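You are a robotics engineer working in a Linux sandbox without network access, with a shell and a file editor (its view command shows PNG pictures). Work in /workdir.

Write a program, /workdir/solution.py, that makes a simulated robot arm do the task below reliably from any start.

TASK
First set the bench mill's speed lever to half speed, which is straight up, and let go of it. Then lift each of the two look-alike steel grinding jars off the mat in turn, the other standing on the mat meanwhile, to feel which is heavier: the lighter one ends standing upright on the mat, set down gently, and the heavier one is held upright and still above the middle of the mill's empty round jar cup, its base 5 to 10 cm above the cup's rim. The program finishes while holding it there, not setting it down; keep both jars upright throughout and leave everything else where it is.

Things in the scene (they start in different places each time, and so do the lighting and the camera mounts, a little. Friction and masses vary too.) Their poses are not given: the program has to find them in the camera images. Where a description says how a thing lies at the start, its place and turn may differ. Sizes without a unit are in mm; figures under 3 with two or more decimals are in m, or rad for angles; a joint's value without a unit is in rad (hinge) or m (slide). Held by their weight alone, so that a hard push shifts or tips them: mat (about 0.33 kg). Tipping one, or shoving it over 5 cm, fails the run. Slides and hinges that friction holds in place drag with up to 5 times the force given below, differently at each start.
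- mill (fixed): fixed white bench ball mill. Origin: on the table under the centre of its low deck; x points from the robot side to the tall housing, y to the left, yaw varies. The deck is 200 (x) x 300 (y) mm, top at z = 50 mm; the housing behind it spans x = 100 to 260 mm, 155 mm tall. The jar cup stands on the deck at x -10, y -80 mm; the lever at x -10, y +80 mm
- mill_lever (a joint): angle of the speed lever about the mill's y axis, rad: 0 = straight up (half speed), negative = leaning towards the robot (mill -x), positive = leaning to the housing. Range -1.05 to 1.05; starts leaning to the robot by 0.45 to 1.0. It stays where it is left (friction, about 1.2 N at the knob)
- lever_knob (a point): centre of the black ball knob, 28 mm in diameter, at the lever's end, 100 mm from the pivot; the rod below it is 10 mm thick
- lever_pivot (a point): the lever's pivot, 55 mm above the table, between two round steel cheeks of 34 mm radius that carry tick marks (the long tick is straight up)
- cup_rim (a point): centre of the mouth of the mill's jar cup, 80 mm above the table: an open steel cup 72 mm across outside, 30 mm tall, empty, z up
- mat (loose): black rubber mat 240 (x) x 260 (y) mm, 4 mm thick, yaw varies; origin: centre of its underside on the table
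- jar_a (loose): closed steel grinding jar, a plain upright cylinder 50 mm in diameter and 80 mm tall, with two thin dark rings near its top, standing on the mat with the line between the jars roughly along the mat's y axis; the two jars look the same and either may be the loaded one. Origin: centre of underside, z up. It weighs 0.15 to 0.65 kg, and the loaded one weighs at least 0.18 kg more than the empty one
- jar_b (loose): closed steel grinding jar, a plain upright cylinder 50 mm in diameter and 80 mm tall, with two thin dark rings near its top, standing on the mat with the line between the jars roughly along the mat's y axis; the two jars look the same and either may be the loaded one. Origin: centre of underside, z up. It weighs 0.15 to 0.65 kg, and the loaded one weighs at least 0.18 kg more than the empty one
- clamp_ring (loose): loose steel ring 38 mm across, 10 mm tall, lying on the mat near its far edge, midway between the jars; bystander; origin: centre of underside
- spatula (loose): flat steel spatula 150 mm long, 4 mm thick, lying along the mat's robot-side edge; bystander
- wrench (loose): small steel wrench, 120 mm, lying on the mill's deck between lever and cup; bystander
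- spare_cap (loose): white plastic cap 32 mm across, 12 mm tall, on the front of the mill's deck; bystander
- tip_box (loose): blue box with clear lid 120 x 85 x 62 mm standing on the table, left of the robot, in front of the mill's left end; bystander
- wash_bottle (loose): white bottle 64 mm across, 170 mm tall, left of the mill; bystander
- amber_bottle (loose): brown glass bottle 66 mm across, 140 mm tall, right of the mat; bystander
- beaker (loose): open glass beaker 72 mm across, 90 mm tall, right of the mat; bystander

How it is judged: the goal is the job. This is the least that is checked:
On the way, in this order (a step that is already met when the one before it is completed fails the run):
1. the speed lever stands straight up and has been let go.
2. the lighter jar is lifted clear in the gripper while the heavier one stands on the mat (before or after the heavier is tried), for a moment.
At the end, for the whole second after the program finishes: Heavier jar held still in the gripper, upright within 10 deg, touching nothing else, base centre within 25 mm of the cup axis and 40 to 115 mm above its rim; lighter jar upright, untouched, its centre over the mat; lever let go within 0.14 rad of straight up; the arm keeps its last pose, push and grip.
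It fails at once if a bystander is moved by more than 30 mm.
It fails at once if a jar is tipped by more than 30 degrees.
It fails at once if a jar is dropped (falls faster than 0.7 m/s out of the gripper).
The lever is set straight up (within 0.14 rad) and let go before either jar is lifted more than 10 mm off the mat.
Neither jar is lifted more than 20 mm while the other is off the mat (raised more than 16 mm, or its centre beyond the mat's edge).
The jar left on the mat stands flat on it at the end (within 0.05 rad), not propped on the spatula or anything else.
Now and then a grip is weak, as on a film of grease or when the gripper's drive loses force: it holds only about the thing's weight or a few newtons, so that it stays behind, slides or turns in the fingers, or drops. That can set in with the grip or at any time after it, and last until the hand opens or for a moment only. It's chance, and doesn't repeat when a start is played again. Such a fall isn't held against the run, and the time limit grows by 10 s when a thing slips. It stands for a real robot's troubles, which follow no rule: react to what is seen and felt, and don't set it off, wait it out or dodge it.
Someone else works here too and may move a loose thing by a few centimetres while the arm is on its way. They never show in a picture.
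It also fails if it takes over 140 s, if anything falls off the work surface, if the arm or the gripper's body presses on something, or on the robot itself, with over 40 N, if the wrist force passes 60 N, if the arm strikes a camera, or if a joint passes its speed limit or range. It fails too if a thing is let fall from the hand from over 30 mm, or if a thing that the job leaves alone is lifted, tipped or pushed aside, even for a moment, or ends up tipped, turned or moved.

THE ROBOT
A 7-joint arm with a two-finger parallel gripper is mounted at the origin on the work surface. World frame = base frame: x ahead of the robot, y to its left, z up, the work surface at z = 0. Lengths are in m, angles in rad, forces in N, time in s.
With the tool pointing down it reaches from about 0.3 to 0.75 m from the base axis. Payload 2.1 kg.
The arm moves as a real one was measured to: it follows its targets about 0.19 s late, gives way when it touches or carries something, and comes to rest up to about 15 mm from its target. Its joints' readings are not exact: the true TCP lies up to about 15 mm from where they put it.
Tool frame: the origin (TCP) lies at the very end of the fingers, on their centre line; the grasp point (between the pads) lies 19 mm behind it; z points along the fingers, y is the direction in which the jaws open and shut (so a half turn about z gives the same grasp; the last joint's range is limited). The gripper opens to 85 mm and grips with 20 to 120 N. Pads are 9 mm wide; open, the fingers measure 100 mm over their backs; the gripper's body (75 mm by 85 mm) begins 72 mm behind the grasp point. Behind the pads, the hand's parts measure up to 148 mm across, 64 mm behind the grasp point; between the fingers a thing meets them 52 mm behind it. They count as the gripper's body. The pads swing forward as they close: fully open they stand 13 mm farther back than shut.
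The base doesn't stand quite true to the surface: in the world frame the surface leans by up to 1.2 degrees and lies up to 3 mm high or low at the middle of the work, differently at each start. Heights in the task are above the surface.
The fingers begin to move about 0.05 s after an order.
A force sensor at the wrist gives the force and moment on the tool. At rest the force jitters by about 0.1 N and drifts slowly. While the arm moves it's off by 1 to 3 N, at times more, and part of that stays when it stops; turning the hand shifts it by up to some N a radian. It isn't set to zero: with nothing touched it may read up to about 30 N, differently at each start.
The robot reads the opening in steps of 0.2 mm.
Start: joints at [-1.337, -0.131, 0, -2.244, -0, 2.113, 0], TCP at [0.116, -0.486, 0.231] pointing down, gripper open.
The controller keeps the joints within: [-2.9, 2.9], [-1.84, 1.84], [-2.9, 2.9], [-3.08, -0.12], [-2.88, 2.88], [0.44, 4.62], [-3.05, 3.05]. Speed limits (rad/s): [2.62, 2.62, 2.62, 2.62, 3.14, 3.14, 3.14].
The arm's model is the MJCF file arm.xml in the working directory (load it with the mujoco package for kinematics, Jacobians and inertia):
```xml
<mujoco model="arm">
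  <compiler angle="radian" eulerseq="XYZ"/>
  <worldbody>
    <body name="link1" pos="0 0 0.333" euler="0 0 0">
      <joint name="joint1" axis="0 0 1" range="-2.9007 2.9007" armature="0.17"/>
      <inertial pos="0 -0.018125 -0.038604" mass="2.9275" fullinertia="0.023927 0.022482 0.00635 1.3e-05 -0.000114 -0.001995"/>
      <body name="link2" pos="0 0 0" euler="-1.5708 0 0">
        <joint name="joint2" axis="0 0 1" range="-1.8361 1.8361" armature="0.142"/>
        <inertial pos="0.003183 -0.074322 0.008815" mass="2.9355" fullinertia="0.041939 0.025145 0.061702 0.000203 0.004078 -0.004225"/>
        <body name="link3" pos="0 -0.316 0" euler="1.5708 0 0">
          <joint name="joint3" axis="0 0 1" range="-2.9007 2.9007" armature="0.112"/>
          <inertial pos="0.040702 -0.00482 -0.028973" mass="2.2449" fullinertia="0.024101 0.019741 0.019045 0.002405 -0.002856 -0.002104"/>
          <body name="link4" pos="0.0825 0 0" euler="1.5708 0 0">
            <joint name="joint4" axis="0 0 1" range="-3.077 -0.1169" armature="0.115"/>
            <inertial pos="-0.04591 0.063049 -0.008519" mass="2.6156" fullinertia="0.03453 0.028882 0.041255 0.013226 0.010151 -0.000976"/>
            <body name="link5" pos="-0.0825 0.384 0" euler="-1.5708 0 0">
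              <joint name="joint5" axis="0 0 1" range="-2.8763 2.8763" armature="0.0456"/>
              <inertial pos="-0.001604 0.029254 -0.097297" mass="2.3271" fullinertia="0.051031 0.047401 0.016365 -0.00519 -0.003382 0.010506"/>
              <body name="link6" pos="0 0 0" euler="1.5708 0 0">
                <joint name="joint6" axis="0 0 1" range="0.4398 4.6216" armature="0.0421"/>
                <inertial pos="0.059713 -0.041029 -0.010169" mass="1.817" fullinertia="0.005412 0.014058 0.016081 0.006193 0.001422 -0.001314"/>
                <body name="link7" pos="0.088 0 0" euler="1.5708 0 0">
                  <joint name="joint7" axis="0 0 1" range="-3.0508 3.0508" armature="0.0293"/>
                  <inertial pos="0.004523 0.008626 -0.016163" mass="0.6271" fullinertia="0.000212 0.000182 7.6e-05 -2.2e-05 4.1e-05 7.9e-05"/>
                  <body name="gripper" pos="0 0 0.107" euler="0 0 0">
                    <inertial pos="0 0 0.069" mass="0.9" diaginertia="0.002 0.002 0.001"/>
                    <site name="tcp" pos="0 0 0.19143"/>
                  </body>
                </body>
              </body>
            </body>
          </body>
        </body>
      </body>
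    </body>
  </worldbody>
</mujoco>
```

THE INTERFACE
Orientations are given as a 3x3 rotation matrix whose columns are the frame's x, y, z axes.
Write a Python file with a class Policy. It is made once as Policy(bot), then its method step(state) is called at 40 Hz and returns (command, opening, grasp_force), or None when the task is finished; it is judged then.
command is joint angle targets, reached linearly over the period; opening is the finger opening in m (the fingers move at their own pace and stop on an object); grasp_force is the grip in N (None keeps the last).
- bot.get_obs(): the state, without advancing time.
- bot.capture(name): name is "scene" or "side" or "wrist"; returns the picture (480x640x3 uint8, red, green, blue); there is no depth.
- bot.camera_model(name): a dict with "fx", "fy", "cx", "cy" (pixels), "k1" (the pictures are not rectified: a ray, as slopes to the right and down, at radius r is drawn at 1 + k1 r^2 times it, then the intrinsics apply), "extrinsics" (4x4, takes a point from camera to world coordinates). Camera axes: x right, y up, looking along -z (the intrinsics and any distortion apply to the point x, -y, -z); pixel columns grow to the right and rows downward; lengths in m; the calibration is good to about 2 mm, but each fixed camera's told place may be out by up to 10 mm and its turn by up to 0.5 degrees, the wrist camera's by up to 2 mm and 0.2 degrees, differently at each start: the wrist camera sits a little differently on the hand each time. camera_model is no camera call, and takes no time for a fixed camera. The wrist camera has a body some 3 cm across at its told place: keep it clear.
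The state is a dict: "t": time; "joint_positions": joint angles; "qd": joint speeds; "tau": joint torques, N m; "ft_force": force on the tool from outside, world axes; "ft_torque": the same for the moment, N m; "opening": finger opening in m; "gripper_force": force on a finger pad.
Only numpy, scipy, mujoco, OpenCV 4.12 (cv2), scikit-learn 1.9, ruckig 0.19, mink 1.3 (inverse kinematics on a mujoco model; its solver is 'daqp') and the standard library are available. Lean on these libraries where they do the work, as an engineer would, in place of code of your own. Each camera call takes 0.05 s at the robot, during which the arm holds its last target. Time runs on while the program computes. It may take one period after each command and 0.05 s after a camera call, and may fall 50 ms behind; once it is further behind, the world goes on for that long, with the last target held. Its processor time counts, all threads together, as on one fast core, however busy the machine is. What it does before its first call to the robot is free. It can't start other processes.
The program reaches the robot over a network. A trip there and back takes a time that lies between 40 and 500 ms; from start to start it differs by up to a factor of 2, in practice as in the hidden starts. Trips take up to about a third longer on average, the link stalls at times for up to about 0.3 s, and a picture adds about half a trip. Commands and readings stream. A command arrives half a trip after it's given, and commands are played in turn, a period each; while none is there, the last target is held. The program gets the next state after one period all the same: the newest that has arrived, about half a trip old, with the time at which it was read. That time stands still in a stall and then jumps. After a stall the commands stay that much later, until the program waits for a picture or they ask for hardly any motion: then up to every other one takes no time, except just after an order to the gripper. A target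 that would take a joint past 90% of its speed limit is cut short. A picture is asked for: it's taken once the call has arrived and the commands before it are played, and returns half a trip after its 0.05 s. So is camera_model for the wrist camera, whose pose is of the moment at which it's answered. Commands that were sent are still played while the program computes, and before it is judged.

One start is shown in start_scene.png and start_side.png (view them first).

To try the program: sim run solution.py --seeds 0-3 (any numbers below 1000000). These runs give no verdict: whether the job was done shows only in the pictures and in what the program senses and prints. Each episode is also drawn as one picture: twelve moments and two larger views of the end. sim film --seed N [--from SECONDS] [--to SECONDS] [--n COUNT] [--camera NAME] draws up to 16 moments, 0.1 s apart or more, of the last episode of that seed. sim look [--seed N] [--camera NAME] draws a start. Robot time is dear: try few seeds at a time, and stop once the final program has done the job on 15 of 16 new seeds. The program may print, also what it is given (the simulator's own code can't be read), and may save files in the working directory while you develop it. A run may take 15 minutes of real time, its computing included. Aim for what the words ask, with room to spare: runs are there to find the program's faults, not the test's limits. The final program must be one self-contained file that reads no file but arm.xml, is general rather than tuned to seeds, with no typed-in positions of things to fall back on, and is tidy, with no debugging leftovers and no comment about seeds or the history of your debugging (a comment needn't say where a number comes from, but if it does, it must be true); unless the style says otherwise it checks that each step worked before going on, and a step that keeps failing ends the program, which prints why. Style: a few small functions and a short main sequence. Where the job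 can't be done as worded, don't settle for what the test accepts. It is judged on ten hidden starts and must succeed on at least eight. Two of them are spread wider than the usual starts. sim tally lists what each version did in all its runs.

View /workdir/start_scene.png

View /workdir/start_side.png

```bash
cd /workdir; ls -la; sim --help; sim run --help; sim look --help; sim film --help; nproc; python -V
```

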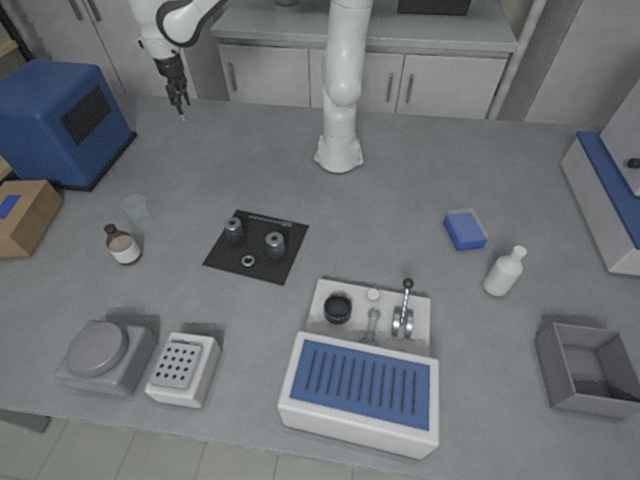

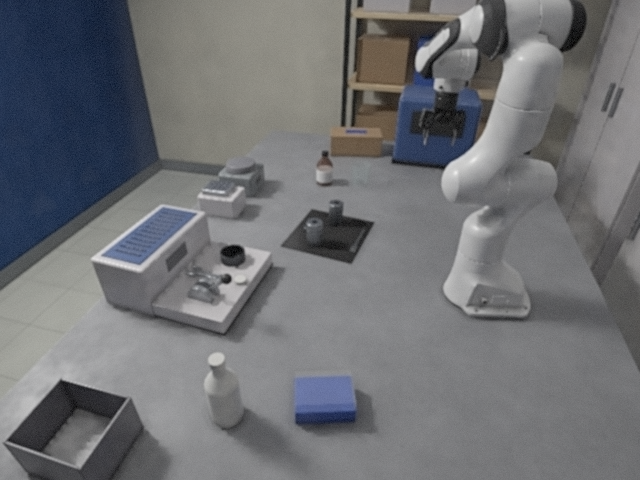

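```text
total 828
drwxr-xr-x  3 agent agent   4096 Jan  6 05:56 .
drwxr-xr-x 23 root  root    4096 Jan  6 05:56 ..
-rw-r--r--  1 agent agent   2519 Jan  1  1970 arm.xml
drwxr-xr-x  2 agent agent   4096 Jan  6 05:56 pics
-rw-r--r--  1 agent agent 406403 Jan  1  1970 start_scene.png
-rw-r--r--  1 agent agent 420981 Jan  1  1970 start_side.png
usage: sim [-h] {run,look,film,tally} ...

positional arguments:
  {run,look,film,tally}

options:
  -h, --help            show this help message and exit
usage: sim run [-h] [--seeds SEEDS] [--film] program

positional arguments:
  program

options:
  -h, --help     show this help message and exit
  --seeds SEEDS
  --film
usage: sim look [-h] [--seed SEED] [--camera CAMERA]

options:
  -h, --help       show this help message and exit
  --seed SEED
  --camera CAMERA
usage: sim film [-h] [--seed SEED] [--from START] [--to STOP] [--n N]
                [--camera CAMERA]

options:
  -h, --help       show this help message and exit
  --seed SEED
  --from START
  --to STOP
  --n N
  --camera CAMERA
4
Python 3.13.15
```

```bash
cd /workdir; for s in 1 2 3; do sim look --seed $s --camera scene; done; sim look --seed 1 --camera wrist; ls pics; sim tally
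```

```text
picture: /workdir/pics/look_1.png
picture: /workdir/pics/look_2.png
picture: /workdir/pics/look_3.png
picture: /workdir/pics/look_4.png
look_1.png
look_2.png
look_3.png
look_4.png
no runs yet
```

```bash
cd /workdir; python -c "
import cv2,numpy as np
im=[cv2.imread(f'pics/look_{i}.png') for i in (1,2,3,4)]
print([i.shape for i in im])
cv2.imwrite('pics/m.png',np.vstack([np.hstack(im[:2]),np.hstack(im[2:])]))"
```

View /workdir/pics/m.png

```text
[(480, 640, 3), (480, 640, 3), (480, 640, 3), (480, 640, 3)]
```

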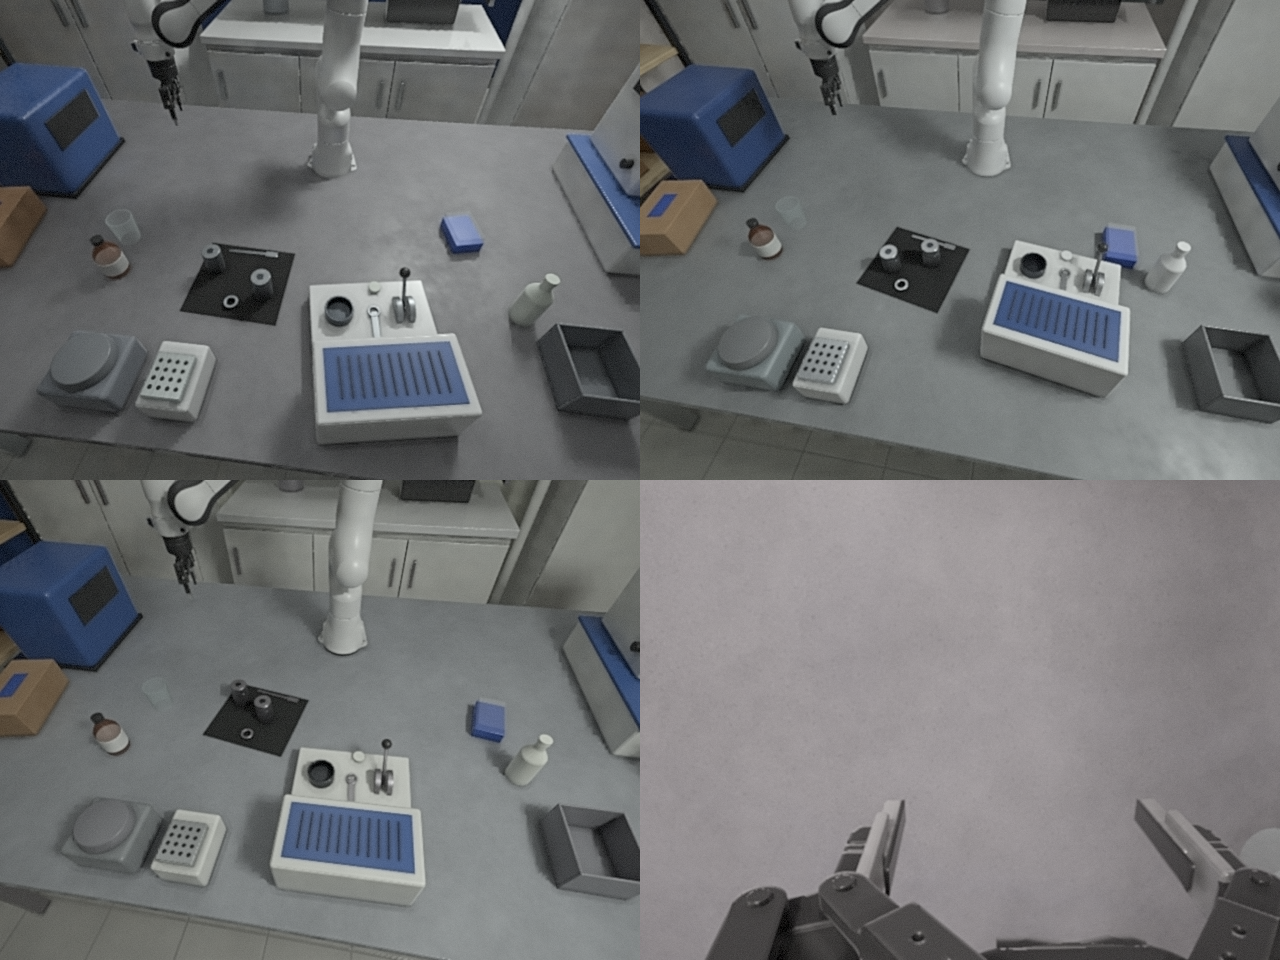

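```bash
cd /workdir; mkdir -p dev data; cat > dev/p0.py <<'E'
import numpy as np, mujoco
np.set_printoptions(precision=4,suppress=True)
class Policy:
    def __init__(s,bot):
        s.bot=bot
        o=bot.get_obs(); print(o)
        m=mujoco.MjModel.from_xml_path('arm.xml'); d=mujoco.MjData(m); d.qpos[:]=o['joint_positions']; mujoco.mj_kinematics(m,d)
        T=np.eye(4); T[:3,:3]=d.site_xmat[0].reshape(3,3); T[:3,3]=d.site_xpos[0]; print(T)
        for n in ('scene','side','wrist'):
            c=bot.camera_model(n); print(n,c)
        print(np.linalg.inv(T)@np.array(c['extrinsics']))
        print(bot.get_obs()['t'])
    def step(s,st): return None
E
sim run dev/p0.py --seeds 1-2
```

```text
seed 1: ran (1.72 s)
  peaks (forces smoothed over 0.04 s; joint_speed as a share of its limit): {'wrist_N': 0.08, 'joint_speed': 0.0}
  printed:
    {'t': 0.0, 'joint_positions': array([-1.337 , -0.1321,  0.    , -2.2434,  0.    ,  2.1126, -0.    ]), 'qd': array([-0.0014, -0.0007,  0.002 ,  0.0013,  0.001 ,  0.0016,  0.0013]), 'tau': array([  0.3956, -26.2665,   0.4327,  23.0338,   0.7391,   2.3783,
             0.0045]), 'ft_force': array([ 0.7421, -4.8281, -2.1775]), 'ft_torque': array([ 0.0129, -0.0122,  0.0189]), 'gripper_force': 0.0, 'opening': 0.085428}
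    [[ 0.2317 -0.9728  0.0003  0.1159]
     [-0.9728 -0.2317 -0.0012 -0.4866]
     [ 0.0012 -0.     -1.      0.2319]
     [ 0.      0.      0.      1.    ]]
    scene {'fx': 353.79367046314195, 'fy': 353.79367046314195, 'cx': 319.8799949489294, 'cy': 237.1458739152982, 'k1': 0.02357282749775336, 'extrinsics': array([[-0.1196, -0.7335,  0.6691,  1.1099],
           [ 0.9928, -0.0938,  0.0746,  0.0787],
           [ 0.0081,  0.6732,  0.7395,  0.8179],
           [ 0.    ,  0.    ,  0.    ,  1.    ]])}
    side {'fx': 405.513555207, 'fy': 405.513555207, 'cx': 314.2374946986879, 'cy': 238.93966982175405, 'k1': -0.050581739170466974, 'extrinsics': array([[-0.9669,  0.1372, -0.2154,  0.2141],
           [-0.2553, -0.5209,  0.8145,  0.9373],
           [-0.0005,  0.8425,  0.5386,  0.7285],
           [ 0.    ,  0.    ,  0.    ,  1.    ]])}
    wrist {'fx': 471.53126543683356, 'fy': 471.53126543683356, 'cx': 317.47434518379794, 'cy': 240.88077228723458, 'k1': -0.07441898900952837, 'extrinsics': array([[ 0.9729, -0.2217, -0.0656,  0.0738],
           [ 0.2312,  0.9338,  0.2732, -0.415 ],
           [ 0.0007, -0.281 ,  0.9597,  0.4023],
           [ 0.    ,  0.    ,  0.    ,  1.    ]])}
    [[ 0.0005 -0.96   -0.2798 -0.0792]
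     [-1.     -0.0007  0.0005  0.0244]
     [-0.0007  0.2798 -0.96   -0.1705]
     [ 0.      0.      0.      1.    ]]
    0.2167
seed 2: ran (1.6 s)
  peaks (forces smoothed over 0.04 s; joint_speed as a share of its limit): {'wrist_N': 0.06, 'joint_speed': 0.0}
  printed:
    {'t': 0.0, 'joint_positions': array([-1.337 , -0.1321,  0.    , -2.2434, -0.    ,  2.1126,  0.    ]), 'qd': array([ 0.001 ,  0.0008,  0.0007, -0.0006,  0.0009,  0.0009, -0.0007]), 'tau': array([ -0.236 , -26.0578,  -0.3494,  23.0446,   0.6955,   2.3817,
            -0.0579]), 'ft_force': array([-0.1976, -1.8216, -7.2506]), 'ft_torque': array([ 0.0301, -0.1089,  0.0255]), 'gripper_force': 0.0, 'opening': 0.085428}
    [[ 0.2317 -0.9728  0.0003  0.1159]
     [-0.9728 -0.2317 -0.0012 -0.4866]
     [ 0.0012  0.     -1.      0.2319]
     [ 0.      0.      0.      1.    ]]
    scene {'fx': 353.79367046314195, 'fy': 353.79367046314195, 'cx': 319.8799949489294, 'cy': 237.1458739152982, 'k1': 0.02357282749775336, 'extrinsics': array([[-0.1704, -0.7478,  0.6417,  1.1058],
           [ 0.9854, -0.13  ,  0.1102,  0.0992],
           [ 0.001 ,  0.6511,  0.759 ,  0.8536],
           [ 0.    ,  0.    ,  0.    ,  1.    ]])}
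    side {'fx': 405.513555207, 'fy': 405.513555207, 'cx': 314.2374946986879, 'cy': 238.93966982175405, 'k1': -0.050581739170466974, 'extrinsics': array([[-0.9594,  0.1513, -0.2379,  0.1976],
           [-0.2819, -0.5309,  0.7992,  0.9316],
           [-0.0054,  0.8339,  0.552 ,  0.76  ],
           [ 0.    ,  0.    ,  0.    ,  1.    ]])}
    wrist {'fx': 471.53126543683356, 'fy': 471.53126543683356, 'cx': 317.47434518379794, 'cy': 240.88077228723458, 'k1': -0.07441898900952837, 'extrinsics': array([[ 0.9729, -0.2217, -0.0656,  0.0738],
           [ 0.2312,  0.9337,  0.2732, -0.415 ],
           [ 0.0007, -0.281 ,  0.9597,  0.4023],
           [ 0.    ,  0.    ,  0.    ,  1.    ]])}
    [[ 0.0005 -0.9601 -0.2798 -0.0792]
     [-1.     -0.0007  0.0005  0.0244]
     [-0.0007  0.2798 -0.9601 -0.1705]
     [ 0.      0.      0.      1.    ]]
    0.1583
2 run
```

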